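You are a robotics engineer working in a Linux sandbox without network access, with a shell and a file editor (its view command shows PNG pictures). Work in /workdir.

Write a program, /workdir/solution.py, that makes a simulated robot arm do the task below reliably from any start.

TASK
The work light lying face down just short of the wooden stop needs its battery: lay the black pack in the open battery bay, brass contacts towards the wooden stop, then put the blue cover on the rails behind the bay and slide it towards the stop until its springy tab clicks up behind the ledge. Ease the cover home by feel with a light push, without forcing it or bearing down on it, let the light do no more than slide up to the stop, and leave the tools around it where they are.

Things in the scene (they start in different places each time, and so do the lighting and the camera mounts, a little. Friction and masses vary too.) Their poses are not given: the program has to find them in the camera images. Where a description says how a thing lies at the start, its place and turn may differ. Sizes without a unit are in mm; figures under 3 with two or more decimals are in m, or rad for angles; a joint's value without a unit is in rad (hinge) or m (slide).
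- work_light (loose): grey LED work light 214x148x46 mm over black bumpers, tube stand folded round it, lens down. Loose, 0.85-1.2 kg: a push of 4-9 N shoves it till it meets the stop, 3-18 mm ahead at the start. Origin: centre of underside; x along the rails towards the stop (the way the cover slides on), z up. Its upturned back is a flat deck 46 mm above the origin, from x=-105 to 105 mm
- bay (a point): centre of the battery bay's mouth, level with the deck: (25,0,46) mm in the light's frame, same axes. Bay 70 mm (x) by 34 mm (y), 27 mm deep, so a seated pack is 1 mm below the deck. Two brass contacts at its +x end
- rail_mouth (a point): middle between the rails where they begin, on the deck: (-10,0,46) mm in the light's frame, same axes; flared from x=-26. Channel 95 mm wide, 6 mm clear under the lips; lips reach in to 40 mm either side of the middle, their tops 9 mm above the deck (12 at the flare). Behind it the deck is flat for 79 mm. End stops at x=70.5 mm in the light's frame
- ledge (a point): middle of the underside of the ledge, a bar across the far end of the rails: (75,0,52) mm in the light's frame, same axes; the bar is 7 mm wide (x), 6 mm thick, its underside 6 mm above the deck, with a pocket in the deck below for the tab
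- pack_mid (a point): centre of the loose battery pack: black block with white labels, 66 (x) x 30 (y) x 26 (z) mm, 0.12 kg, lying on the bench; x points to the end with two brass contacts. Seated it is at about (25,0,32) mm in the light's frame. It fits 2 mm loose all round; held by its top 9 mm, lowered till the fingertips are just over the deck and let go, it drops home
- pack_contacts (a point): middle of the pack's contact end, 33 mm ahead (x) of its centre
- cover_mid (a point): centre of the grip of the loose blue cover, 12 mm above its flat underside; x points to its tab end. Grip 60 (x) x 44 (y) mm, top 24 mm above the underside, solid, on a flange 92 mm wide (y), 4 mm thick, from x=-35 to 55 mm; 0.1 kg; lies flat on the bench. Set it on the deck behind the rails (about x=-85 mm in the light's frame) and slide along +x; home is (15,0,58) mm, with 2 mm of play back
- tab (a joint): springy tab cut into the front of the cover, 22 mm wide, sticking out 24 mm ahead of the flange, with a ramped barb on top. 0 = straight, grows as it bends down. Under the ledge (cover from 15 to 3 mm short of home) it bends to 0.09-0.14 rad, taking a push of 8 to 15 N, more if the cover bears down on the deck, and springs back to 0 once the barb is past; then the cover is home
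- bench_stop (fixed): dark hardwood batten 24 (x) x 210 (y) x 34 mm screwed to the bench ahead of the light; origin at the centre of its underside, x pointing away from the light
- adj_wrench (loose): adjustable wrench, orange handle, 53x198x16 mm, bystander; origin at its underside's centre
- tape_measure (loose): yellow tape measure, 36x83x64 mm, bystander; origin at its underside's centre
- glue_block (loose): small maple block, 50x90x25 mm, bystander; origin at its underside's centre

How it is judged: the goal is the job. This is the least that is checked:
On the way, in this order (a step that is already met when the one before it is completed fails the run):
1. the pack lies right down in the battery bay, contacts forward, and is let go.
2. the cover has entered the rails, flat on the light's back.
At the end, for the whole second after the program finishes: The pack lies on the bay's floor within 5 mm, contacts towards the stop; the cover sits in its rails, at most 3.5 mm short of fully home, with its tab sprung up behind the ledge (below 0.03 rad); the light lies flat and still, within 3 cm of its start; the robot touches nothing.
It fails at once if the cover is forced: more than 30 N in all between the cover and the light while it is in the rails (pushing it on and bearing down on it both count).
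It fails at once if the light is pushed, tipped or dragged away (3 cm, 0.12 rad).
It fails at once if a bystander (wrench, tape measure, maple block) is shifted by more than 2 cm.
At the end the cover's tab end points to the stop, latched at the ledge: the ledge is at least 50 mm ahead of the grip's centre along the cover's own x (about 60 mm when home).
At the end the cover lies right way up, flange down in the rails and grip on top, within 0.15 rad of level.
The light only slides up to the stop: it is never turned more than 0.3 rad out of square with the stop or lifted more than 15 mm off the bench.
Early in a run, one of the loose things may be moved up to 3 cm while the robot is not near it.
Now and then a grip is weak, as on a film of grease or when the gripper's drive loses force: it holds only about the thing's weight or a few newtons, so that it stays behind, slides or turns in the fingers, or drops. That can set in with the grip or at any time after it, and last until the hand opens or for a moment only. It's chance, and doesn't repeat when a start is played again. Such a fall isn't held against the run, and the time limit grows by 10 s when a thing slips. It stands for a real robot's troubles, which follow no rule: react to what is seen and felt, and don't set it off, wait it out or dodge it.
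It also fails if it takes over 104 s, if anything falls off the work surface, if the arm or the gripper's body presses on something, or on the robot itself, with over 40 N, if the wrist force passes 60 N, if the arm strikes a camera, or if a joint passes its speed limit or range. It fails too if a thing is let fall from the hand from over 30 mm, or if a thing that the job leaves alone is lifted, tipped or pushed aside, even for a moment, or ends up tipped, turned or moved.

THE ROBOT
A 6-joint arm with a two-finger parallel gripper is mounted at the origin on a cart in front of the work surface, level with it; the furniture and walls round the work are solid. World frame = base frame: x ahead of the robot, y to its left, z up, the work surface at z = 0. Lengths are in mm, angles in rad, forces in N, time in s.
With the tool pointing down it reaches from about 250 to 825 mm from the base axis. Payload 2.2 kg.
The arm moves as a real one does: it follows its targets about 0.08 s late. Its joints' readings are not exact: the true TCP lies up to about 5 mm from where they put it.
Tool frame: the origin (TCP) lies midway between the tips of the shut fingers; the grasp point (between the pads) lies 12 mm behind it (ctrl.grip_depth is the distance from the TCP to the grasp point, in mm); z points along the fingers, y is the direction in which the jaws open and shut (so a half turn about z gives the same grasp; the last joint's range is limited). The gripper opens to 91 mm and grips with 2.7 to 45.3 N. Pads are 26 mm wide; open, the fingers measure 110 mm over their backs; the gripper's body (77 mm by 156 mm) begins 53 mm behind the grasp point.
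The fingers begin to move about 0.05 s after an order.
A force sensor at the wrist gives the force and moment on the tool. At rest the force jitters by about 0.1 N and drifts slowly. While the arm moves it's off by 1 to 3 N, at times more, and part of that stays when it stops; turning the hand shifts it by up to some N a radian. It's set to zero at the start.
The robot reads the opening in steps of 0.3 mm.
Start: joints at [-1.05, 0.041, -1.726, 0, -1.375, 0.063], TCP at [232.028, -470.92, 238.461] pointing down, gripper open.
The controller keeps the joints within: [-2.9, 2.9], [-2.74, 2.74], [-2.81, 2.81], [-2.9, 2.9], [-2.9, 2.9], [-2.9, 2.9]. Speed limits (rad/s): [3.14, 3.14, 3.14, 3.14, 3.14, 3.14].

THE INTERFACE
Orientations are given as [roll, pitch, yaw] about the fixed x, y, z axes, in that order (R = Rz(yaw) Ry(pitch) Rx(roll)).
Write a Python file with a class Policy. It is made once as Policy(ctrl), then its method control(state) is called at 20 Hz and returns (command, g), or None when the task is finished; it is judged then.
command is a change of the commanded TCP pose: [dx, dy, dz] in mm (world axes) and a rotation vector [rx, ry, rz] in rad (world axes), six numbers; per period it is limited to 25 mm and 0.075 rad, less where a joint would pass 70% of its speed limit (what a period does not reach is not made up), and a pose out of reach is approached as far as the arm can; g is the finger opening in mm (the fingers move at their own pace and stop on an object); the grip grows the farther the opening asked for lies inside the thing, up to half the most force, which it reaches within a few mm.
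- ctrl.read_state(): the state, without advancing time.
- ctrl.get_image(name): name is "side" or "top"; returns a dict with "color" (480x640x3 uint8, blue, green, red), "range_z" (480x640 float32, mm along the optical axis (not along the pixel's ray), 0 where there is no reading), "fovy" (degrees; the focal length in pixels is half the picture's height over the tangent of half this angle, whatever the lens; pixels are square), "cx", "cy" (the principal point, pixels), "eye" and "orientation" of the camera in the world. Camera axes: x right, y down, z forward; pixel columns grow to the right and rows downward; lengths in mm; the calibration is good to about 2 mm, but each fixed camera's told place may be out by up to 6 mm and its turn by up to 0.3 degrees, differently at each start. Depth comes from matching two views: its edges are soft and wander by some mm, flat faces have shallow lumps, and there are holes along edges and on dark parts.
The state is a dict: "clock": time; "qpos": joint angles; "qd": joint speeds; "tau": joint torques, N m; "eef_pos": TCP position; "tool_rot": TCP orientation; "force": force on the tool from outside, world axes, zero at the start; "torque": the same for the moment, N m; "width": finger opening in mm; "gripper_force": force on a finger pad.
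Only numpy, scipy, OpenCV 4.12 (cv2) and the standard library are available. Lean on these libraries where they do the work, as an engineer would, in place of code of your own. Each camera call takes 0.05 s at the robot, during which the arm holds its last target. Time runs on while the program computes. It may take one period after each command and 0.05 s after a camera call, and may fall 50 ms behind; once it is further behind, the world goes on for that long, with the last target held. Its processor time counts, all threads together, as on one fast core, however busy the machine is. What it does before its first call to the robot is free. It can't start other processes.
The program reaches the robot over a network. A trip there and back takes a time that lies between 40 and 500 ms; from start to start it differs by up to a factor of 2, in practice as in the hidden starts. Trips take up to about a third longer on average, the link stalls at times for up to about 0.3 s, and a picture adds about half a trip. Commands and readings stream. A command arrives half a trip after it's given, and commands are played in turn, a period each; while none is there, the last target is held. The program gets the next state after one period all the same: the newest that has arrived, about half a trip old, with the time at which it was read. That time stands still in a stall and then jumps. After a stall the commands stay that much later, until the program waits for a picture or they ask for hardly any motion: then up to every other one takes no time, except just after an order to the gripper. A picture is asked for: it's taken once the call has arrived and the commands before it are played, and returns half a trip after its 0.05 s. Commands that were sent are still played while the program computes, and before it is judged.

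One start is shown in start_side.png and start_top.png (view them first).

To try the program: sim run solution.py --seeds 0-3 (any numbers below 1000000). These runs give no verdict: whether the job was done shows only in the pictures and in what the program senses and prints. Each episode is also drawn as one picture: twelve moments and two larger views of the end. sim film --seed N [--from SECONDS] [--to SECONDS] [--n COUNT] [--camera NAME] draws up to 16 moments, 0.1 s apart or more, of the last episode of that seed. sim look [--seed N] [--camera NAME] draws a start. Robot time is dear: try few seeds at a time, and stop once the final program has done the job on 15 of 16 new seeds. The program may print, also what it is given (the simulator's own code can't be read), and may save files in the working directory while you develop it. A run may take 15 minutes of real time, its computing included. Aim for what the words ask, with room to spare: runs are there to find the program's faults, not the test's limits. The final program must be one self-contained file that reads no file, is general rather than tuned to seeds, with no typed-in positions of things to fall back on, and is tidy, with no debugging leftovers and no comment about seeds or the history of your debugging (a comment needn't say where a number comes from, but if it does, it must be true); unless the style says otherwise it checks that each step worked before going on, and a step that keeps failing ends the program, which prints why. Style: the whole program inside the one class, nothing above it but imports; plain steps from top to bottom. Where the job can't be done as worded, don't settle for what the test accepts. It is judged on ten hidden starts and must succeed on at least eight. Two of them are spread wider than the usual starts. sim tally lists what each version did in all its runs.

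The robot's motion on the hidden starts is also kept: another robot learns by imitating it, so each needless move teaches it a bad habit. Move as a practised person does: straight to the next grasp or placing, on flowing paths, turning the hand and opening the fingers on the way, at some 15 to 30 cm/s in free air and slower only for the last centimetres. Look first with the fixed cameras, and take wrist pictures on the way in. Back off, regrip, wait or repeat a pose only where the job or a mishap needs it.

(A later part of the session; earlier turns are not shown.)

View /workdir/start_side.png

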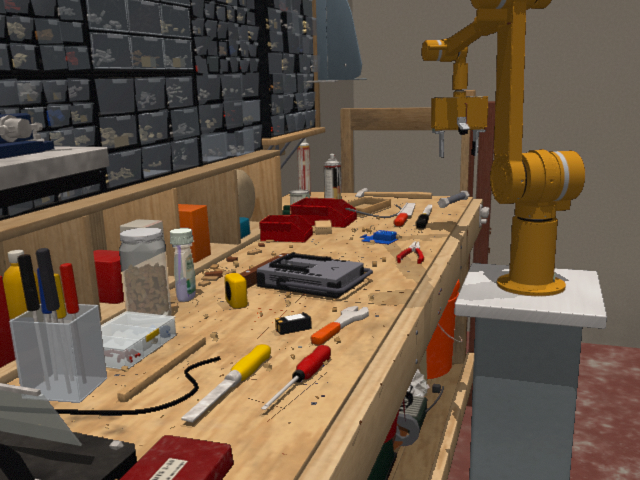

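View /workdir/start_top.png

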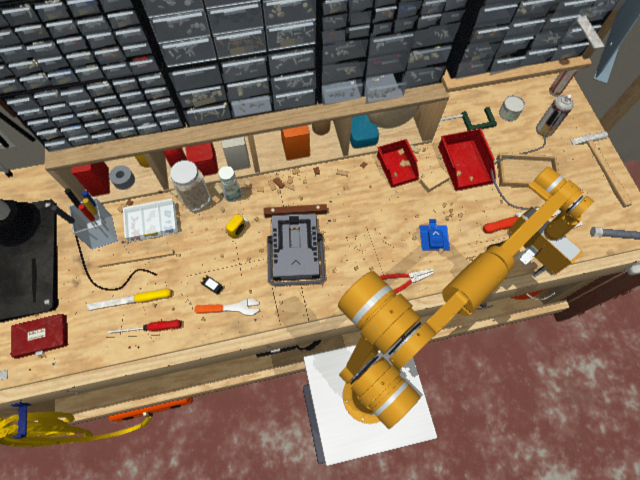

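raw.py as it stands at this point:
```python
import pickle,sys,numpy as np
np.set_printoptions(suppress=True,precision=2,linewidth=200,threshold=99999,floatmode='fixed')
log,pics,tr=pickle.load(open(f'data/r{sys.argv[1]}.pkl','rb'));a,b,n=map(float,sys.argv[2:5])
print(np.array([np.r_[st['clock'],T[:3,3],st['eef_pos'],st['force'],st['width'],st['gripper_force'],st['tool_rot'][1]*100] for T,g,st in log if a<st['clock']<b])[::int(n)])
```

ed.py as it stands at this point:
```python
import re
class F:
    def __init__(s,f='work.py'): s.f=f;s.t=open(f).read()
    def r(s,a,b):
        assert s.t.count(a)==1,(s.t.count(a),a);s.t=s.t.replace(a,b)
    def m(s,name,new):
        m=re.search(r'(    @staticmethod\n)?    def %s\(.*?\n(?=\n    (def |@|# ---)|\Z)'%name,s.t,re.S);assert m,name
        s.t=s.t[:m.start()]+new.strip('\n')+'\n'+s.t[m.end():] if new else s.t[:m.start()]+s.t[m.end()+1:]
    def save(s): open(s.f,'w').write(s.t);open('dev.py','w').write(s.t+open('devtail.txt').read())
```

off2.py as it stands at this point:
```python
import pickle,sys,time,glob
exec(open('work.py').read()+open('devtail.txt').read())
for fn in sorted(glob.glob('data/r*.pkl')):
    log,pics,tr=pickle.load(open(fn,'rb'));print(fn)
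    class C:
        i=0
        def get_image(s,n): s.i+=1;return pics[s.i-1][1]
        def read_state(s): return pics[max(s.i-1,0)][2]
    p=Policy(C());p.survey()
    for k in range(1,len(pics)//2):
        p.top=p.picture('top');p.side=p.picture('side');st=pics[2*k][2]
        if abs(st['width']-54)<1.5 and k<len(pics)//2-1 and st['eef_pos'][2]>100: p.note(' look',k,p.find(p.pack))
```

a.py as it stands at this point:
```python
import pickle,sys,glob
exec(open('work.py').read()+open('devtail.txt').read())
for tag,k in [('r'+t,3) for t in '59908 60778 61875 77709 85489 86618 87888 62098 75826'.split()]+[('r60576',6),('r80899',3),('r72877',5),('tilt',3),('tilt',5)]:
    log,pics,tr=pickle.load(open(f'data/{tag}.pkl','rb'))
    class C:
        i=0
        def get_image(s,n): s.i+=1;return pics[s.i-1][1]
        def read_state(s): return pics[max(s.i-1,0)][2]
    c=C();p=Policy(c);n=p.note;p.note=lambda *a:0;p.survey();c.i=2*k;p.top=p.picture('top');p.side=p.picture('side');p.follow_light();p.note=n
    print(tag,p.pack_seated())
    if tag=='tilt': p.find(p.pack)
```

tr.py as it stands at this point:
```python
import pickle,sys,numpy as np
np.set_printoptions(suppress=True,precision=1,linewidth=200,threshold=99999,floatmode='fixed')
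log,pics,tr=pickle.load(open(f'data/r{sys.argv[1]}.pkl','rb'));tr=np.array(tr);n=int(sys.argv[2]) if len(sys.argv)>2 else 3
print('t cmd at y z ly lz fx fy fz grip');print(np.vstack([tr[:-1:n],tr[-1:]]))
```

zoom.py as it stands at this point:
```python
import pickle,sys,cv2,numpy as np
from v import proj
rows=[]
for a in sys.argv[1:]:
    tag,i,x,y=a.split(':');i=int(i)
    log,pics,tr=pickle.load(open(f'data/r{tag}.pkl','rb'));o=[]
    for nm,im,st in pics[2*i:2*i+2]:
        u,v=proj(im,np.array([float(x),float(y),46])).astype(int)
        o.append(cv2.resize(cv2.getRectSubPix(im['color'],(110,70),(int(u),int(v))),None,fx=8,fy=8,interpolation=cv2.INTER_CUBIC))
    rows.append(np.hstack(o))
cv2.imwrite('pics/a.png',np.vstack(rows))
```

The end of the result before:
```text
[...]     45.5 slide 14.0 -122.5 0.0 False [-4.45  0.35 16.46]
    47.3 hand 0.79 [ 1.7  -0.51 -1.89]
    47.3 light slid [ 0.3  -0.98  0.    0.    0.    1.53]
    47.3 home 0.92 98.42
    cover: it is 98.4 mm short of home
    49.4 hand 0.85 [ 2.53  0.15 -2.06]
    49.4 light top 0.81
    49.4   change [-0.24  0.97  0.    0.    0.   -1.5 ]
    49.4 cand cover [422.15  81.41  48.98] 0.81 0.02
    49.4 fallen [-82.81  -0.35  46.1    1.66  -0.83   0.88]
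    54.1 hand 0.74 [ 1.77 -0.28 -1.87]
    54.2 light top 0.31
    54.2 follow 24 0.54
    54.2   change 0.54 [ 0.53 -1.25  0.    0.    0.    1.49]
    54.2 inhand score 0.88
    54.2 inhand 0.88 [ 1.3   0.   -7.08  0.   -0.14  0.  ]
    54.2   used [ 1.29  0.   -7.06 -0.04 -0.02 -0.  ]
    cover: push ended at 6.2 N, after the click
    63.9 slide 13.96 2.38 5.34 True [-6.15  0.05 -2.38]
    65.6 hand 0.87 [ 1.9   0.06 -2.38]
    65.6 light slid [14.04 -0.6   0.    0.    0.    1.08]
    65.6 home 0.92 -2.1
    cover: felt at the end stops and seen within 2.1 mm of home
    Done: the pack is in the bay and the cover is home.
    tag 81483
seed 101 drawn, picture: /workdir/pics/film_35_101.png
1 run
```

```bash
cd /workdir; rm -f data/r81483.pkl; sed -i 's/pickle.dump((s.log,s.pics,s.trace)/pickle.dump((s.log,s.pics[:16],s.trace)/' devtail.txt; sim film --seed 101 --from 2.2 --to 4.6 --n 16 --camera top; python3 raw.py 87888 19.5 21 2;  python3 raw.py 80899 43.4 45 2
```

```text
picture: /workdir/pics/part_1_101.png
[[ 19.69 413.71   5.16  88.66 413.10   5.08  90.04  -0.25   0.83  -1.05  43.75  22.65   0.01]
 [ 19.85 416.31   5.02  83.25 413.11   5.11  90.05  -0.34   0.64  -1.15  43.75  22.65   0.01]
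 [ 19.95 418.92   4.88  77.85 413.08   5.10  90.04  -0.14   0.59  -1.32  43.75  22.65   0.02]
 [ 20.05 421.57   4.74  72.47 413.50   4.83  87.86  -0.28   1.03  -0.86  43.75  22.65   0.14]
 [ 20.15 424.58   4.70  67.29 415.42   4.58  81.01  -0.27   0.83  -1.17  43.75  22.65   0.24]
 [ 20.25 428.30   4.83  62.58 416.66   4.31  73.50  -0.60   0.42  -1.05  43.75  22.65   0.60]
 [ 20.35 432.99   5.25  58.92 418.62   4.19  67.00  -0.67   0.59  -1.39  43.75  22.65   0.81]
 [ 20.45 438.69   6.07  57.34 423.51   4.40  62.93  -0.28   0.72  -0.80  43.75  22.64   0.55]
 [ 20.55 442.82   6.72  56.60 428.94   4.84  59.51  -0.85   0.61  -1.08  43.75  22.64   0.33]
 [ 20.65 444.67   7.01  56.27 434.77   5.33  57.20  -0.10   0.74  -1.26  43.75  22.65   0.25]
 [ 20.75 447.74   7.48  56.27 440.58   5.85  56.46  -0.24   0.42  -1.11  43.75  22.65   0.13]
 [ 20.85 451.19   8.02  56.27 444.06   6.16  56.20  -0.24   0.91  -0.97  43.75  22.65   0.06]
 [ 20.95 454.65   8.56  56.27 446.05   6.35  56.13  -0.62   0.35  -1.07  43.75  22.65   0.06]]
[[ 43.51 386.88  46.57  87.65 386.34  46.57  89.04  -0.25  -0.34  -0.95  44.10  22.55   0.00]
 [ 43.69 388.90  46.43  82.00 386.36  46.58  89.04  -0.16  -0.36  -0.88  44.10  22.55   0.01]
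 [ 43.79 390.92  46.29  76.35 386.38  46.60  89.04  -0.16  -0.24  -0.62  44.10  22.55   0.01]
 [ 43.89 393.03  46.13  70.74 385.95  46.22  86.65  -0.89  -0.56  -0.47  44.10  22.55   0.45]
 [ 43.99 395.62  45.87  65.34 388.44  46.21  80.85  -0.31  -0.13  -0.51  44.10  22.55   0.31]
 [ 44.09 399.19  45.39  60.57 390.46  46.02  74.71  -0.56   0.01  -1.05  44.10  22.55   0.32]
 [ 44.19 404.40  44.50  57.98 392.48  45.85  69.23   0.10   0.16  -0.60  44.10  22.55   0.29]
 [ 44.29 408.23  43.80  57.23 395.82  45.72  64.32  -0.06  -0.53  -0.61  44.10  22.55   0.14]
 [ 44.39 409.75  43.52  56.93 399.69  45.18  59.82  -0.00  -0.52  -1.00  44.10  22.55   0.12]
 [ 44.49 412.79  42.96  56.94 404.75  44.33  57.58  -0.52  -0.17   2.28  44.10  22.54   0.13]
 [ 44.59 416.24  42.33  56.97 409.27  43.77  57.49  -0.58  -0.50   1.87  44.10  22.54  -0.05]
 [ 44.69 419.68  41.69  57.00 410.95  43.42  57.38  -1.45  -0.06   2.76  44.10  22.53  -0.05]
 [ 44.79 423.12  41.06  57.03 413.65  42.91  57.36  -1.24  -0.28   2.63  44.10  22.53  -0.07]
 [ 44.89 426.56  40.43  57.06 417.11  42.28  57.33  -1.77  -0.10   2.45  44.10  22.53  -0.06]
 [ 44.99 430.01  39.80  57.11 420.60  41.64  57.32  -1.03  -0.36   3.34  44.10  22.53  -0.05]]
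```

View /workdir/pics/part_1_101.png

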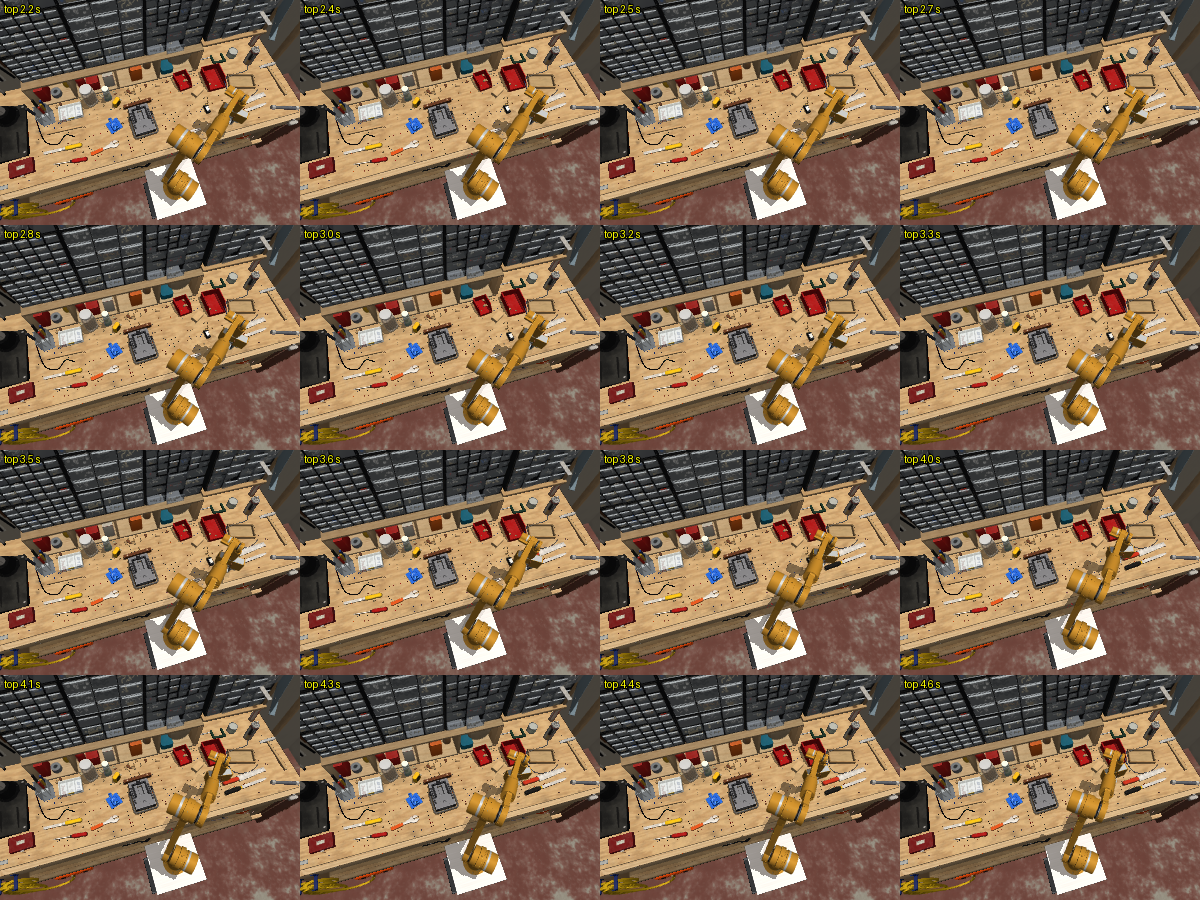

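```bash
cd /workdir; cat > e13.py <<'E'
from ed import F
f=F()
f.r("TRIES = 4","TRIES = 5")
f.r("        yield from self.look_for(self.pack)\n","        yield from self.approach_pack()\n")
f.r("        yield from self.carry(self.pack, self.BAY_X)\n","        yield from self.carry(self.pack, self.holding_at(self.BAY_X, self.CARRY))\n")
f.r('''            yield from self.carry(self.cover, -104)
            height, zero, speed = self.DECK + 1.9, self.state["force"], 25
            # Gliding in, rather than dropping straight down, keeps the elbow from reversing just over the deck.
            yield from self.move(self.holding_at(-93, height + 2.5), self.holding_at(-80, height),
                                 speed=60, end_speed=speed)
''','''            # Gliding in from behind keeps the elbow from reversing, and so dipping, just over the deck.
            yield from self.carry(self.cover, self.holding_at(-128, self.CARRY), self.holding_at(-100, self.DECK + 12))
            height, zero, speed = self.DECK + 1.9, self.state["force"], 30
            yield from self.move(self.holding_at(-86, height + 1.5), self.holding_at(-76, height),
                                 speed=35, end_speed=speed)
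''')
f.r('''    def carry(self, part, x):
        """Carry the part over a place on the light's middle line and see how it sits in the fingers."""
        yield from self.travel(self.holding_at(x, self.CARRY))''','''    def carry(self, part, *poses):
        """Carry the part over the light and see how it sits in the fingers."""
        yield from self.travel(*poses)''')
f.m('travel','''
    def travel(self, *poses):
        """Go through the poses, rising first if the way there would pass too low."""
        here = self.hand()
        rise = self.CARRY + (self.held["grip"] if self.held else 0) - here[2, 3]
        yield from self.move(*([self.raised(here, rise)] if rise > 5 else []), *poses)
''')
f.m('approach_cover','''
    def approach_pack(self):
        """Hover over the pack and see from the side whether it has moved; if that fails, look for it."""
        pack = self.pack
        if self.pack_from_side and not pack["lost"]:
            yield from self.hover(pack)
            pose, before, clear_score = self.pack_from_side
            seen, score = self.search([self.side], self.PACK, [before], (39, 39, 0))
            self.note('pack side', score, clear_score, (self.refine([self.side], self.PACK, seen, "xy") - before)[:2, 3])
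            if score > 0.7 * clear_score:
                shift = (self.refine([self.side], self.PACK, seen, "xy") - before)[:2, 3]
                pack["pose"] = self.pose(*shift) @ pose if np.linalg.norm(shift) > 4 else pose
                return
        self.pack_from_side = None
        yield from self.look_for(pack)

    def approach_cover(self):
        """Hover over the cover and see how it lies under the hand; if that fails, look for it."""
        cover = self.cover
        if not cover["lost"] and self.on_track(cover["pose"]):
            return
        if not cover["lost"] and cover["pose"][2, 3] < 1:
            yield from self.hover(cover)
            seen = self.follow(self.COVER, self.COVER, cover["pose"])
            if seen is not None:
                cover["pose"] = seen
                return
        yield from self.look_for(cover)

    def hover(self, part):
        self.open_for(part)
        yield from self.travel(self.above(part))
        yield from self.look()
        self.follow_light()
''')
f.r('''        self.pack["pose"] = self.light @ self.pose(self.BAY_X, 0, self.BAY_FLOOR)
''','''        self.pack["pose"], self.pack_from_side = self.light @ self.pose(self.BAY_X, 0, self.BAY_FLOOR), None
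''')
f.r("self.held = self.in_hand = self.hand_seen = None","self.held = self.in_hand = self.hand_seen = self.pack_from_side = None")
f.r('''lost=seen is None)
''','''lost=seen is None)
        # The arm will hide the pack from above, so note how it looks from the side unless the light is in the way.
        seen, score = self.search([self.side], self.PACK, [self.pack["pose"]], (12, 15, 0))
        self.note('pack from side', score, (seen - self.pack["pose"])[:2, 3])
        if score > 0.62:
            self.pack_from_side = self.pack["pose"], self.refine([self.side], self.PACK, seen, "xy"), score
''')
f.r('''        for turn in (-0.27, -0.7, 0.7):
            aside = np.clip(self.bearing(goal) + turn, -1.1, 1.1)''','''        for distance in (-115, -330, 330):
            aside = np.clip(self.bearing(goal) + distance / np.hypot(*goal[:2, 3]), -1.1, 1.1)''')
f.r("[:2, 3], 110, yaw)","[:2, 3], 90, yaw)")
f.save()
E
python3 e13.py; python3 off2.py | grep -E "from side"; sim run dev.py --seeds 101,105,2,108 | grep -vE "light top|follow|used|inhand score|change|cand|seated"
```

```text
0.1 pack from side 0.94 [-1.36 -3.07]
0.2 pack from side 0.88 [ 0.77 -5.95]
0.2 pack from side 0.9 [ 3.8  -6.47]
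0.1 pack from side 0.82 [ 0.79 -5.35]
0.2 pack from side 0.93 [ 3.34 -6.72]
0.1 pack from side 0.64 [-1.38 -3.06]
0.1 pack from side 0.49 [-1.72 -5.94]
0.1 pack from side 0.91 [-2.66 -7.01]
0.2 pack from side 0.94 [ 0.3  -2.98]
0.2 pack from side 0.81 [ 0.05 -1.5 ]
0.1 pack from side 0.65 [ 0.17 -3.35]
0.2 pack from side 0.89 [ 0.32 -5.4 ]
0.3 pack from side 0.85 [  3.23 -15.61]
seed 101: ran (33.54 s, 0.99 s of it while the program computed)
  peaks (forces smoothed over 0.04 s; joint_speed as a share of its limit): {'wrist_N': 11.15, 'joint_speed': 0.22}
  printed:
    0.0 light 0.87
    0.0 stop 0.65
    0.0 side 0.84 [-2.87 -0.12  1.43]
    0.0 pack from side 0.88 [ 3.18 -4.38]
    3.8 hand 0.71 [ 4.29 -0.97 -2.95]
    3.8 pack side 0.8 0.88 [ 0.63 -3.07]
    9.7 hand 0.79 [ 1.84  0.39 -2.4 ]
    9.7 inhand 0.71 [  2.62  -0.   -15.52   0.    -1.2   -0.  ]
    12.1 bay False [-0.15  0.04  0.02]
    14.8 hand 0.66 [ 1.19  0.05 -2.09]
    20.1 hand 0.75 [ 1.28 -0.15 -2.07]
    20.2 inhand 0.89 [ 0.91  0.   -6.38  0.   -0.14 -0.  ]
    cover: push ended at 5.3 N, after the click
    29.7 slide 13.82 1.79 5.45 True [-5.28 -0.26  2.21]
    31.7 hand 0.86 [ 1.81  0.07 -2.32]
    31.7 light slid [13.73 -0.43  0.    0.    0.    0.98]
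    31.7 home 0.92 -2.26
    cover: felt at the end stops and seen within 2.3 mm of home
    Done: the pack is in the bay and the cover is home.
    tag 81483
seed 105: ran (37.56 s, 0.71 s of it while the program computed)
  peaks (forces smoothed over 0.04 s; joint_speed as a share of its limit): {'wrist_N': 9.69, 'joint_speed': 0.26}
  printed:
    0.0 light 0.89
    0.0 stop 0.55
    0.0 side 0.84 [-12.62  -0.02  -0.01]
    0.0 pack from side 0.92 [ 1.44 -6.02]
    5.6 hand 0.63 [ 4.34  6.95 -2.92]
    5.6 pack side 0.88 0.92 [ 0.19 -0.6 ]
    10.7 hand 0.78 [ 3.5   8.4  -4.37]
    10.7 inhand 0.68 [  2.02  -0.   -14.18  -0.    -2.38  -0.  ]
    12.3 bay True [-0.27 -0.17  4.4 ]
    pack: it has caught on the rim of the bay
    12.6 rim [-1.33 -1.17  9.05] [-0.22  0.61  0.03] [-36.05   3.31] 44.92
    15.0 bay False [ 0.11 -0.21  0.13]
    18.6 hand 0.62 [ 6.73  7.9  -6.4 ]
    24.8 hand 0.73 [ 4.48  7.94 -3.95]
    24.8 inhand 0.88 [  2.42   0.   -10.16   0.    -1.16  -0.  ]
    cover: push ended at 5.6 N, after the click
    34.4 slide 12.27 4.09 6.79 True [-5.56 -0.05 -1.42]
    36.1 hand 0.85 [ 3.38  8.25 -3.72]
    36.1 light slid [12.81  0.08  0.    0.    0.    0.22]
    36.1 home 0.86 -1.92
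    cover: felt at the end stops and seen within 1.9 mm of home
    Done: the pack is in the bay and the cover is home.
    tag 75008
seed 2: ran (31.94 s, 1.05 s of it while the program computed)
  peaks (forces smoothed over 0.04 s; joint_speed as a share of its limit): {'wrist_N': 9.16, 'joint_speed': 0.22}
  printed:
    0.0 light 0.87
    0.0 stop 0.55
    0.0 side 0.8 [ 8.23 -1.87 -3.07]
    0.0 pack from side 0.49 [-1.72 -5.94]
    3.5 hand 0.79 [0.24 4.97 0.91]
    8.5 hand 0.76 [ 0.19  3.58 -0.33]
    8.5 inhand 0.82 [ -2.07  -0.   -13.15  -0.    -2.13   0.  ]
    10.5 bay False [-0.02  0.27 -0.32]
    14.2 hand 0.72 [-0.69 -0.71 -1.73]
    20.4 hand 0.83 [ 0.6   3.15 -0.64]
    20.4 inhand 0.9 [-0.65  0.   -7.26  0.    0.23  0.  ]
    cover: push ended at 5.9 N, after the click
    28.8 slide 9.13 -0.48 5.41 True [-5.88 -0.68  3.77]
    30.3 hand 0.86 [ 0.45  2.91 -0.68]
    30.3 light slid [ 9.07 -0.2   0.    0.    0.    1.08]
    30.3 home 0.71 -1.96
    cover: felt at the end stops and seen within 2.0 mm of home
    Done: the pack is in the bay and the cover is home.
    tag 75826
seed 108: ran (33.32 s, 0.76 s of it while the program computed)
  peaks (forces smoothed over 0.04 s; joint_speed as a share of its limit): {'wrist_N': 7.68, 'joint_speed': 0.21}
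  printed:
    0.0 light 0.91
    0.0 stop 0.59
    0.0 side 0.86 [ 4.62 -0.27 -3.42]
    0.0 pack from side 0.93 [ 0.45 -2.97]
    5.0 hand 0.65 [-0.89 -4.96 -1.39]
    5.0 pack side 0.95 0.93 [-22.11 -11.12]
    10.0 hand 0.78 [-0.7  -3.53 -0.84]
    10.1 inhand 0.75 [  1.28  -0.   -15.12   0.    -1.75  -0.  ]
    12.2 bay False [-0.03 -0.23  0.06]
    15.2 hand 0.75 [-0.24 -2.82 -1.13]
    20.8 hand 0.85 [-0.64 -4.13 -1.11]
    20.9 inhand 0.87 [-0.47  0.   -6.74  0.   -0.51 -0.  ]
    cover: push ended at 5.2 N, after the click
    30.3 slide 14.02 1.89 4.6 True [-5.23  1.03  2.36]
    31.8 hand 0.9 [-0.46 -3.74 -1.31]
    31.8 light slid [14.45  1.56  0.    0.    0.   -1.63]
    31.8 home 0.68 -1.65
    cover: felt at the end stops and seen within 1.6 mm of home
    Done: the pack is in the bay and the cover is home.
    tag 83120
seed 2 drawn, picture: /workdir/pics/film_39_2.png
seed 101 drawn, picture: /workdir/pics/film_39_101.png
seed 105 drawn, picture: /workdir/pics/film_39_105.png
seed 108 drawn, picture: /workdir/pics/film_39_108.png
4 run
```

```bash
cd /workdir; cat > a.py <<'E'
import pickle,sys,glob
exec(open('work.py').read()+open('devtail.txt').read())
E={'81483':1.9,'75008':3.55,'75826':-.4,'83120':1.5,'61875':.8,'60576':1.8,'59908':1.9,'85489':1.75,'77709':1.25,'60778':2.8,'87888':.1,'80899':.9,'72877':1.3};R=[]
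for tag,e in E.items():
    log,pics,tr=pickle.load(open(f'data/r{tag}.pkl','rb'))
    class C:
        i=0
        def get_image(s,n): s.i+=1;return pics[s.i-1][1]
        def read_state(s): return pics[max(s.i-1,0)][2]
    c=C();p=Policy(c);p.note=lambda *a:0;p.survey();c.i=len(pics)-4;p.state=pics[c.i+1][2];p.target=p.reading();list(p.look())
    half=p.state['width']/2;m=p.HAND + [("grey", (-13.2, 13.2), ((half + 2) * s, (half + 9.3) * s), (-0.5, 71)) for s in (1, -1)]
    S=np.linalg.inv(p.hand_seen)@p.refine([p.side],m,p.hand_seen,'xz');T=np.linalg.inv(p.hand_seen)@p.refine([p.top],m,p.hand_seen,'xy')
    R.append((e,S[0,3],T[0,3],T[1,3],S[2,3]));print(tag,np.array(R[-1]),round(p.state['width']))
R=np.array(R);print(R.mean(0),R[:,0].std(),(R[:,0]-R[:,1]).std(),(R[:,0]-R[:,1]+R[:,2]).std(),(R[:,0]-R[:,1]+.5*R[:,2]).std())
E
python3 a.py; python3 tr.py 81483 8 | head -12;python3 tr.py 75008 8 | head -12
```

```text
81483 [ 1.9   0.45 -0.84 -0.14  0.2 ] 44
75008 [ 3.55  0.53 -1.67 -0.04  0.68] 44
75826 [-0.4  -0.91  1.1   0.33 -0.51] 44
83120 [ 1.5   0.22 -0.25 -0.04  0.17] 44
61875 [ 0.8  -0.3   0.61  0.25 -0.32] 44
60576 [ 1.8   0.18 -0.37 -0.06  0.24] 44
59908 [ 1.9  -0.05  0.14  0.17 -0.07] 44
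85489 [ 1.75 -0.16  0.25  0.09 -0.07] 44
77709 [ 1.25 -0.17  0.29  0.09 -0.13] 44
60778 [ 2.8   0.61 -2.03 -0.97  0.32] 44
87888 [ 0.1  -0.37  0.41 -0.05 -0.23] 44
80899 [ 0.9  -0.06  0.12  0.06  0.  ] 44
72877 [ 1.3   0.22 -0.23 -0.17  0.06] 44
[ 1.47  0.02 -0.19 -0.04  0.03] 0.9952996040264197 0.6726719672565058 0.5572133466595506 0.4497379074453009
t cmd at y z ly lz fx fy fz grip
[[  21.1 -104.8 -111.2   -0.3    2.9    0.0    0.0   -0.3   -0.5   -0.3   22.6    0.0   28.8]
 [  21.5  -90.9  -98.7   -0.2    2.0    0.0    0.0    0.4   -0.4   -0.3   22.6    0.0   28.8]
 [  21.9  -76.9  -84.8   -0.2    1.9    0.0    0.0   -0.1    0.1    0.3   22.6    0.0   28.8]
 [  22.3  -62.9  -70.4   -0.1    1.9    0.0    0.0   -0.1    0.2    0.0   22.6    0.0   28.8]
 [  22.7  -48.9  -56.3    0.2    1.9    0.0    0.0    0.2   -0.2    0.4   22.6    0.0   28.8]
 [  23.1  -39.3  -43.8    0.0    1.9    0.0    0.0   -0.2   -0.0    0.0   22.6    0.0   28.8]
 [  23.5  -34.8  -37.0    0.0    1.9    0.0    0.0    0.2   -0.5    0.1   22.6    0.0   28.8]
 [  23.9  -31.6  -33.5    0.0    1.9    0.0    0.0   -0.0   -0.4   -0.0   22.6    0.0   28.8]
 [  24.3  -28.4  -30.2    0.0    1.9    0.0    0.0    0.0   -0.2    0.4   22.6    0.0   28.8]
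 [  24.7  -25.2  -27.6   -0.1    1.6    0.0    0.0   -1.4   -0.2   -0.7   22.6    0.0   28.8]
 [  25.1  -22.0  -24.4   -0.0    1.6    0.0    0.0   -2.7   -0.1   -0.6   22.6    0.0   28.8]
t cmd at y z ly lz fx fy fz grip
[[  25.6 -103.3 -108.4    0.2    2.5    0.0    0.0    0.2    0.2   -0.1   22.4    0.0   27.3]
 [  26.1  -89.3  -95.6    0.3    1.9    0.0    0.0    0.2    0.1    0.2   22.4    0.0   27.3]
 [  26.4  -75.3  -81.2    0.4    1.8    0.0    0.0    0.0    0.3   -0.5   22.4    0.0   27.3]
 [  26.9  -61.3  -67.4    0.3    1.8    0.0    0.0    0.2   -0.0   -0.2   22.4    0.0   27.3]
 [  27.2  -47.3  -53.6   -0.0    1.9    0.0    0.0   -0.1    0.1   -0.8   22.4    0.0   27.3]
 [  27.6  -37.8  -41.2   -0.0    1.9    0.0    0.0   -0.3   -0.3   -0.4   22.4    0.0   27.3]
 [  28.1  -33.3  -35.2   -0.0    1.8    0.0    0.0   -0.4   -0.2   -1.0   22.4    0.0   27.3]
 [  28.4  -30.1  -31.8    0.0    1.8    0.0    0.0   -0.2   -0.2   -1.0   22.4    0.0   27.3]
 [  28.9  -26.9  -28.5    0.0    1.9    0.0    0.0   -0.4   -0.1   -1.1   22.4    0.0   27.3]
 [  29.2  -23.7  -25.5   -0.0    1.8    0.0    0.0   -0.9   -0.2   -1.1   22.4    0.0   27.3]
 [  29.6  -20.5  -22.7   -0.1    1.6    0.0    0.0   -2.5    0.0   -1.7   22.4    0.0   27.3]
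```

```bash
cd /workdir; cat > e14.py <<'E'
from ed import F
f=F()
f.r('''        views, reading, half = [self.top, self.side], self.reading(), self.state["width"] / 2
        model = self.HAND + [("grey", (-13.2, 13.2), ((half + 2) * s, (half + 9.3) * s), (-0.5, 71)) for s in (1, -1)]
''','''        views, reading, model = [self.top, self.side], self.reading(), self.hand_model()
''')
f.r('''    def follow_light(''','''    def hand_model(self):
        half = self.state["width"] / 2
        return self.HAND + [("grey", (-13.2, 13.2), ((half + 2) * s, (half + 9.3) * s), (-0.5, 71)) for s in (1, -1)]

    def follow_light(''')
f.r('''        self.in_hand = np.linalg.inv(self.hand_seen) @ seen
''','''        # Only the side camera sees the part; where the cameras disagree about the hand, lean towards the top one.
        to_hand = np.linalg.inv(self.hand_seen)
        top_x, side_x = ((to_hand @ self.refine([view], self.hand_model(), self.hand_seen, free))[0, 3]
                         for view, free in ((self.top, "xy"), (self.side, "xz")))
        self.in_hand = self.pose(np.clip(0.65 * (top_x - side_x), -2.5, 2.5)) @ to_hand @ seen
''')
f.save()
E
python3 e14.py; grep -vE "self\.note\(|self\.trace\." work.py > solution.py; awk 'length>120{print FILENAME": "FNR}' solution.py; sim run solution.py --seeds 200-207 | grep -v drawn
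```

```text
seed 200: ran (31.27 s, 0.92 s of it while the program computed)
  peaks (forces smoothed over 0.04 s; joint_speed as a share of its limit): {'wrist_N': 10.15, 'joint_speed': 0.17}
  printed:
    cover: push ended at 5.1 N, after the click
    cover: felt at the end stops and seen within 2.2 mm of home
    Done: the pack is in the bay and the cover is home.
seed 201: ran (34.93 s, 0.86 s of it while the program computed)
  peaks (forces smoothed over 0.04 s; joint_speed as a share of its limit): {'wrist_N': 9.07, 'joint_speed': 0.24}
  printed:
    cover: push ended at 5.5 N, after the click
    cover: felt at the end stops and seen within 2.7 mm of home
    Done: the pack is in the bay and the cover is home.
seed 202: ran (33.12 s, 0.82 s of it while the program computed)
  peaks (forces smoothed over 0.04 s; joint_speed as a share of its limit): {'wrist_N': 8.69, 'joint_speed': 0.21}
  printed:
    cover: push ended at 5.1 N, after the click
    cover: felt at the end stops and seen within 1.2 mm of home
    Done: the pack is in the bay and the cover is home.
seed 203: ran (34.91 s, 1.09 s of it while the program computed)
  peaks (forces smoothed over 0.04 s; joint_speed as a share of its limit): {'wrist_N': 9.16, 'joint_speed': 0.33}
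  printed:
    cover: push ended at 6.0 N, after the click
    cover: felt at the end stops and seen within 0.7 mm of home
    Done: the pack is in the bay and the cover is home.
seed 204: ran (34.49 s, 0.72 s of it while the program computed)
  peaks (forces smoothed over 0.04 s; joint_speed as a share of its limit): {'wrist_N': 7.56, 'joint_speed': 0.22}
  printed:
    cover: push ended at 5.6 N, after the click
    cover: felt at the end stops and seen within 1.7 mm of home
    Done: the pack is in the bay and the cover is home.
seed 205: ran (34.99 s, 0.77 s of it while the program computed)
  peaks (forces smoothed over 0.04 s; joint_speed as a share of its limit): {'wrist_N': 8.72, 'joint_speed': 0.25}
  printed:
    cover: push ended at 5.6 N, after the click
    cover: felt at the end stops and seen within 1.9 mm of home
    Done: the pack is in the bay and the cover is home.
seed 206: ran (32.79 s, 0.82 s of it while the program computed)
  peaks (forces smoothed over 0.04 s; joint_speed as a share of its limit): {'wrist_N': 7.84, 'joint_speed': 0.23}
  printed:
    cover: push ended at 5.1 N, after the click
    cover: felt at the end stops and seen within 0.5 mm of home
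    Done: the pack is in the bay and the cover is home.
seed 207: ran (38.7 s, 0.79 s of it while the program computed)
  peaks (forces smoothed over 0.04 s; joint_speed as a share of its limit): {'wrist_N': 10.09, 'joint_speed': 0.24}
  printed:
    pack: it slipped out of the fingers
    cover: push ended at 5.3 N, after the click
    cover: felt at the end stops and seen within 0.2 mm of home
    Done: the pack is in the bay and the cover is home.
8 run
```

```bash
cd /workdir; sim run solution.py --seeds 208-215 | grep -v drawn; python3 - <<'E'
import glob,cv2,numpy as np
o=[]
for s in range(200,216):
    f=sorted(glob.glob(f'pics/film_*_{s}.png'))[-1];a=cv2.imread(f)
    o.append(cv2.resize(a[675+150:675+300,600+190:600+410],None,fx=2.2,fy=2.2,interpolation=cv2.INTER_CUBIC));cv2.putText(o[-1],str(s),(5,20),0,.7,(0,255,255),2)
cv2.imwrite('pics/a.png',np.vstack([np.hstack(o[i:i+4]) for i in range(0,16,4)]))
E
```

View /workdir/pics/a.png

```text
seed 208: ran (31.03 s, 1.25 s of it while the program computed)
  peaks (forces smoothed over 0.04 s; joint_speed as a share of its limit): {'wrist_N': 8.08, 'joint_speed': 0.25}
  printed:
    cover: push ended at 5.4 N, after the click
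    cover: felt at the end stops and seen within 2.0 mm of home
    Done: the pack is in the bay and the cover is home.
seed 209: ran (34.99 s, 1.08 s of it while the program computed)
  peaks (forces smoothed over 0.04 s; joint_speed as a share of its limit): {'wrist_N': 7.64, 'joint_speed': 0.27}
  printed:
    cover: push ended at 5.3 N, after the click
    cover: felt at the end stops and seen within 1.2 mm of home
    Done: the pack is in the bay and the cover is home.
seed 210: ran (38.41 s, 1.41 s of it while the program computed)
  peaks (forces smoothed over 0.04 s; joint_speed as a share of its limit): {'wrist_N': 9.5, 'joint_speed': 0.34}
  printed:
    cover: it slipped out of the fingers
    cover: push ended at 6.5 N, after the click
    cover: felt at the end stops and seen within 1.7 mm of home
    Done: the pack is in the bay and the cover is home.
seed 211: ran (33.52 s, 1.13 s of it while the program computed)
  peaks (forces smoothed over 0.04 s; joint_speed as a share of its limit): {'wrist_N': 8.95, 'joint_speed': 0.32}
  printed:
    cover: push ended at 6.3 N, after the click
    cover: felt at the end stops and seen within 1.3 mm of home
    Done: the pack is in the bay and the cover is home.
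seed 212: ran (40.36 s, 0.68 s of it while the program computed)
  peaks (forces smoothed over 0.04 s; joint_speed as a share of its limit): {'wrist_N': 8.42, 'joint_speed': 0.24}
  printed:
    pack: it slipped out of the fingers
    pack: it slipped out of the fingers
    cover: push ended at 5.5 N, after the click
    cover: felt at the end stops and seen within 1.8 mm of home
    Done: the pack is in the bay and the cover is home.
seed 213: ran (41.96 s, 0.8 s of it while the program computed)
  peaks (forces smoothed over 0.04 s; joint_speed as a share of its limit): {'wrist_N': 30.7, 'joint_speed': 0.27}
  printed:
    cover: a finger met something on the way down
    cover: a finger met something on the way down
    cover: a finger met something on the way down
    cover: a finger met something on the way down
    cover: a finger met something on the way down
    Stopped: the cover could not be fitted in 5 tries
seed 214: ran (32.43 s, 0.55 s of it while the program computed)
  peaks (forces smoothed over 0.04 s; joint_speed as a share of its limit): {'wrist_N': 7.77, 'joint_speed': 0.26}
  printed:
    cover: push ended at 5.6 N, after the click
    cover: felt at the end stops and seen within 1.0 mm of home
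    Done: the pack is in the bay and the cover is home.
seed 215: ran (47.16 s, 1.18 s of it while the program computed)
  peaks (forces smoothed over 0.04 s; joint_speed as a share of its limit): {'wrist_N': 12.63, 'joint_speed': 0.21}
  printed:
    pack: it cannot be seen in the fingers
    cover: push ended at 5.4 N, after the click
    cover: felt at the end stops and seen within 2.0 mm of home
    Done: the pack is in the bay and the cover is home.
8 run
```

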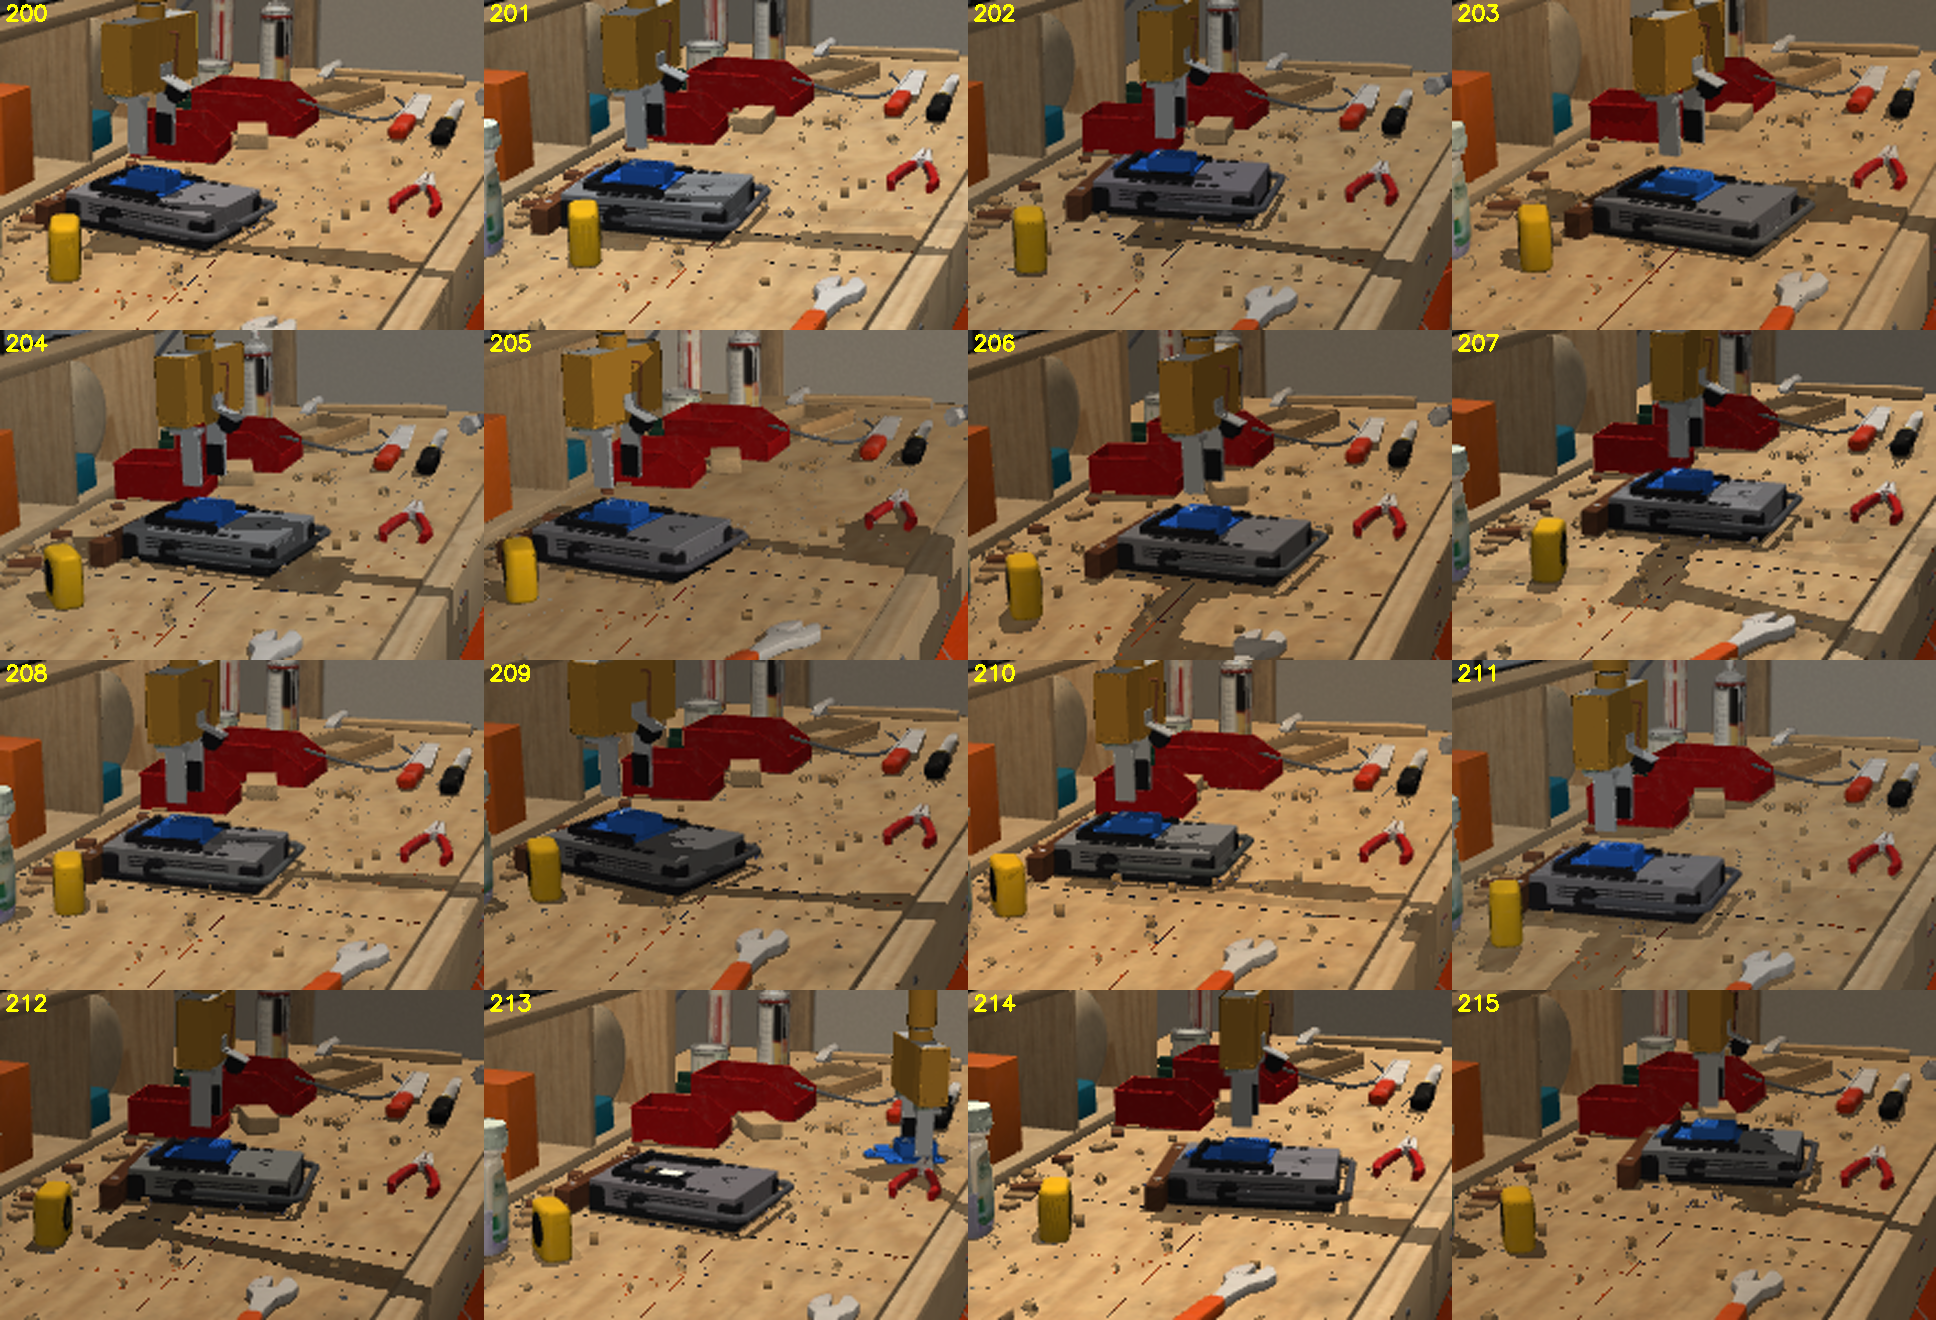

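```bash
cd /workdir; sim film --seed 213 --from 15 --to 42 --n 4 --camera top;  sim film --seed 213 --from 41.5 --to 42 --n 1 --camera side; sim film --seed 215 --from 6 --to 24 --n 12 --camera side; sim tally | tail -12; ls -t pics | head -4
```

```text
picture: /workdir/pics/part_2_213.png
picture: /workdir/pics/part_3_213.png
picture: /workdir/pics/part_4_215.png
version 5, dev.py: 4 runs, on seeds 0,3-5; peak wrist force 14 N, highest fall 7 mm, largest shift of a thing to be left alone 17 mm
version 6, dev.py: 4 runs, on seeds 6-9; peak wrist force 9 N, highest fall 4 mm, largest shift of a thing to be left alone 14 mm
version 7, xa.py: 1 runs, on seeds 10; peak wrist force 9 N, highest fall 9 mm, largest shift of a thing to be left alone 11 mm
version 8, xb.py: 1 runs, on seeds 11; peak wrist force 13 N, highest fall 4 mm, largest shift of a thing to be left alone 16 mm
version 9, xc.py: 1 runs, on seeds 12; peak wrist force 16 N, highest fall 7 mm, largest shift of a thing to be left alone 13 mm
version 10, xb2.py: 1 runs, on seeds 11; peak wrist force 36 N, highest fall 9 mm, largest shift of a thing to be left alone 4 mm
version 11, xb2.py: 1 runs, on seeds 11; peak wrist force 46 N, highest fall 5 mm, largest shift of a thing to be left alone 26 mm
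version 12, xb2.py: 1 runs, on seeds 11; peak wrist force 9 N, highest fall 5 mm, largest shift of a thing to be left alone 16 mm
version 13, solution.py: 8 runs, on seeds 100-107; peak wrist force 25 N, highest fall 9 mm, largest shift of a thing to be left alone 13 mm
version 14, dev.py: 1 runs, on seeds 101; peak wrist force 24 N, highest fall 4 mm, largest shift of a thing to be left alone 14 mm
version 15, dev.py: 4 runs, on seeds 2,101,105,108; peak wrist force 11 N, highest fall 7 mm, largest shift of a thing to be left alone 14 mm
version 16, solution.py as it stands: 16 runs, on seeds 200-215; peak wrist force 31 N, highest fall 8 mm, largest shift of a thing to be left alone 18 mm
part_4_215.png
part_3_213.png
part_2_213.png
a.png
```

View /workdir/pics/part_3_213.png

View /workdir/pics/part_2_213.png

View /workdir/pics/part_4_215.png

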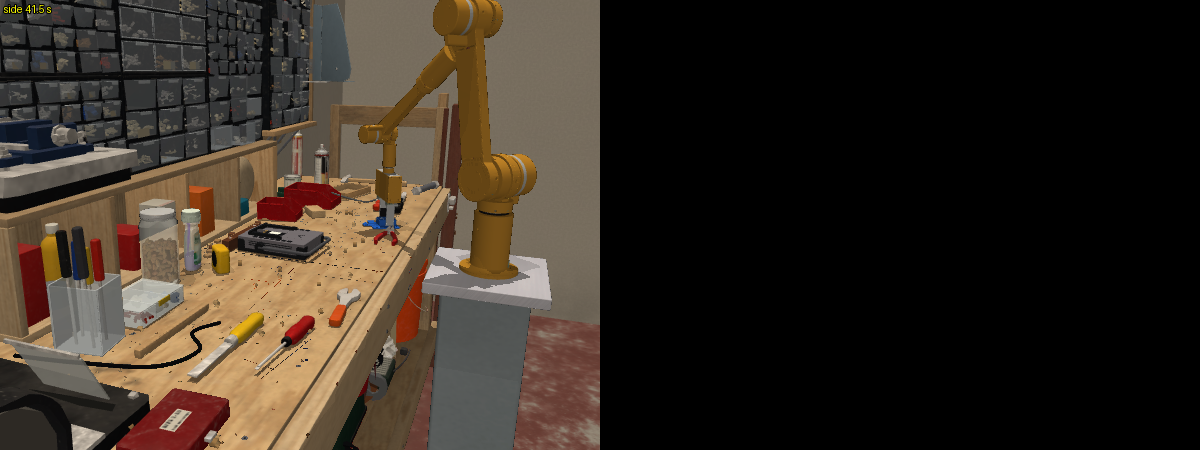

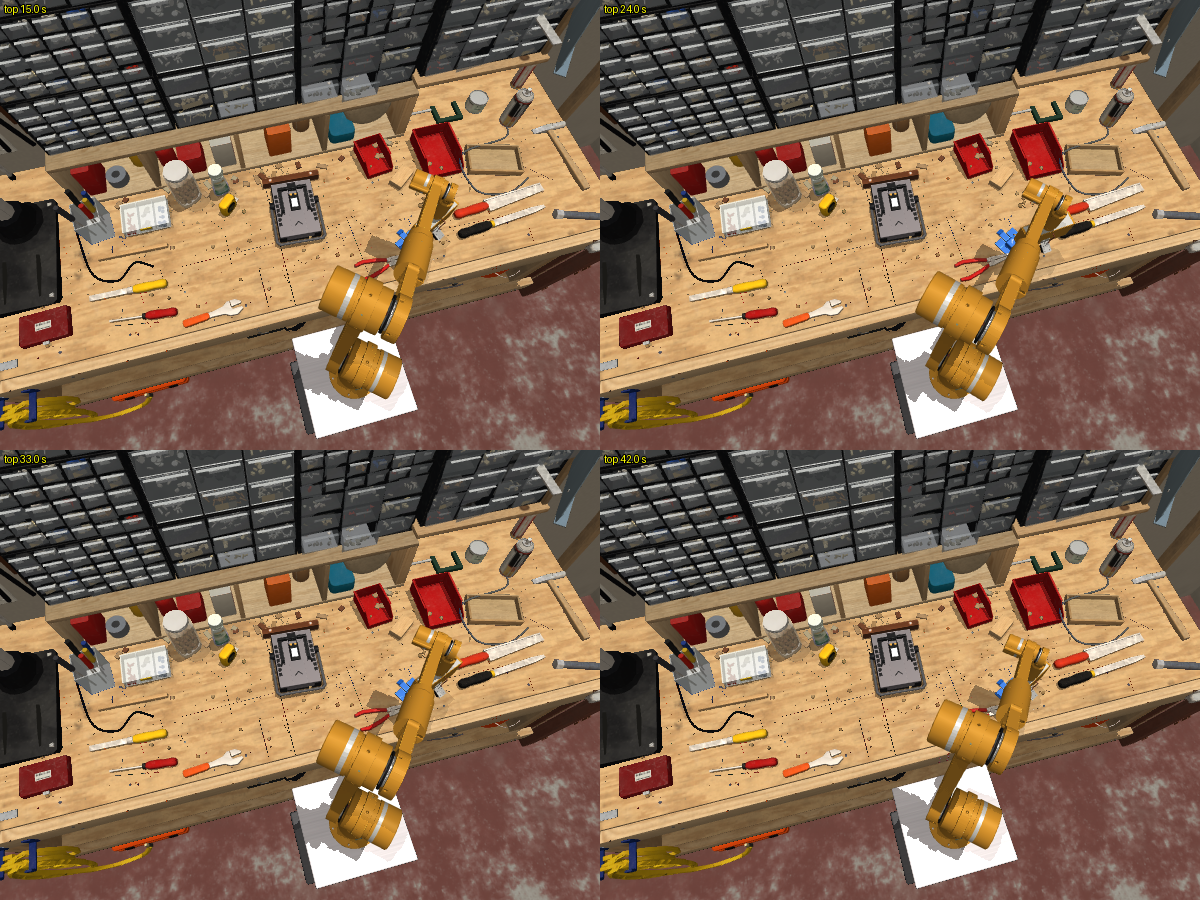

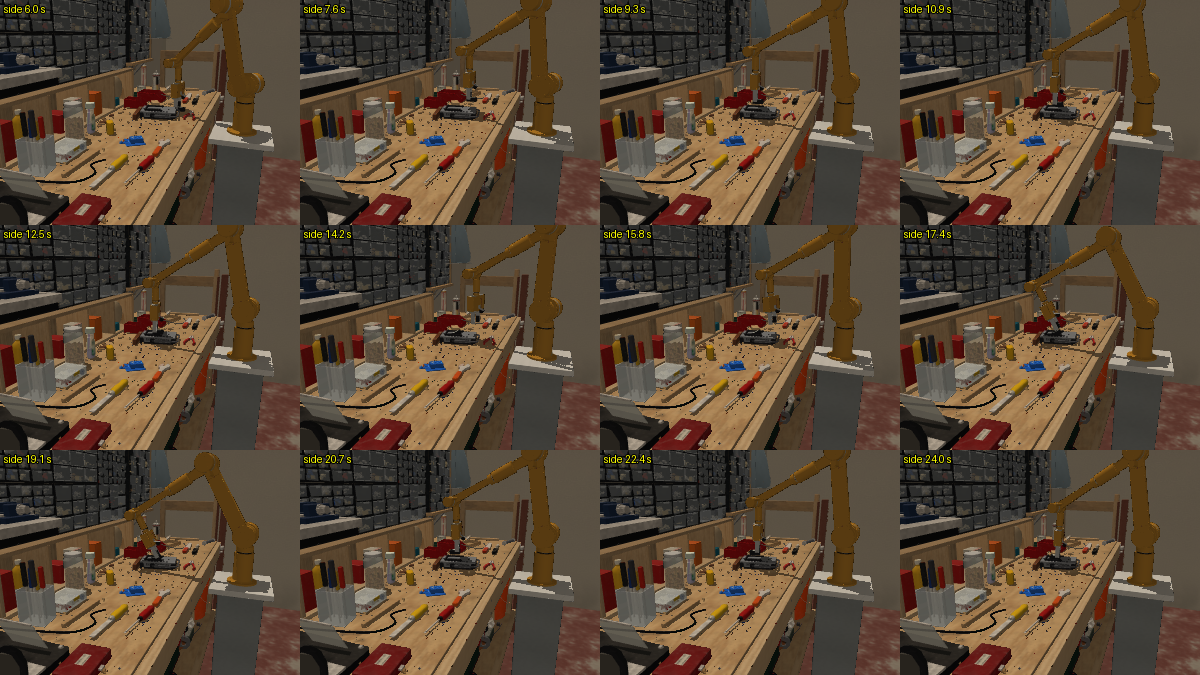

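```bash
cd /workdir && python -m py_compile solution.py && wc -l solution.py && grep -nE "^(import|from|class|def|[A-Za-z_]+ *=)" solution.py; grep -niE "seed|debug|open\(|pickle" solution.py; sim tally | tail -30
```

```text
802 solution.py
1:import cv2
2:import numpy as np
3:from scipy.spatial.transform import Rotation
6:class Policy:
versions 1-4: 12 runs
version 5, dev.py: 4 runs, on seeds 0,3-5; peak wrist force 14 N, highest fall 7 mm, largest shift of a thing to be left alone 17 mm
version 6, dev.py: 4 runs, on seeds 6-9; peak wrist force 9 N, highest fall 4 mm, largest shift of a thing to be left alone 14 mm
version 7, xa.py: 1 runs, on seeds 10; peak wrist force 9 N, highest fall 9 mm, largest shift of a thing to be left alone 11 mm
version 8, xb.py: 1 runs, on seeds 11; peak wrist force 13 N, highest fall 4 mm, largest shift of a thing to be left alone 16 mm
version 9, xc.py: 1 runs, on seeds 12; peak wrist force 16 N, highest fall 7 mm, largest shift of a thing to be left alone 13 mm
version 10, xb2.py: 1 runs, on seeds 11; peak wrist force 36 N, highest fall 9 mm, largest shift of a thing to be left alone 4 mm
version 11, xb2.py: 1 runs, on seeds 11; peak wrist force 46 N, highest fall 5 mm, largest shift of a thing to be left alone 26 mm
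version 12, xb2.py: 1 runs, on seeds 11; peak wrist force 9 N, highest fall 5 mm, largest shift of a thing to be left alone 16 mm
version 13, solution.py: 8 runs, on seeds 100-107; peak wrist force 25 N, highest fall 9 mm, largest shift of a thing to be left alone 13 mm
version 14, dev.py: 1 runs, on seeds 101; peak wrist force 24 N, highest fall 4 mm, largest shift of a thing to be left alone 14 mm
version 15, dev.py: 4 runs, on seeds 2,101,105,108; peak wrist force 11 N, highest fall 7 mm, largest shift of a thing to be left alone 14 mm
version 16, solution.py as it stands: 16 runs, on seeds 200-215; peak wrist force 31 N, highest fall 8 mm, largest shift of a thing to be left alone 18 mm
```

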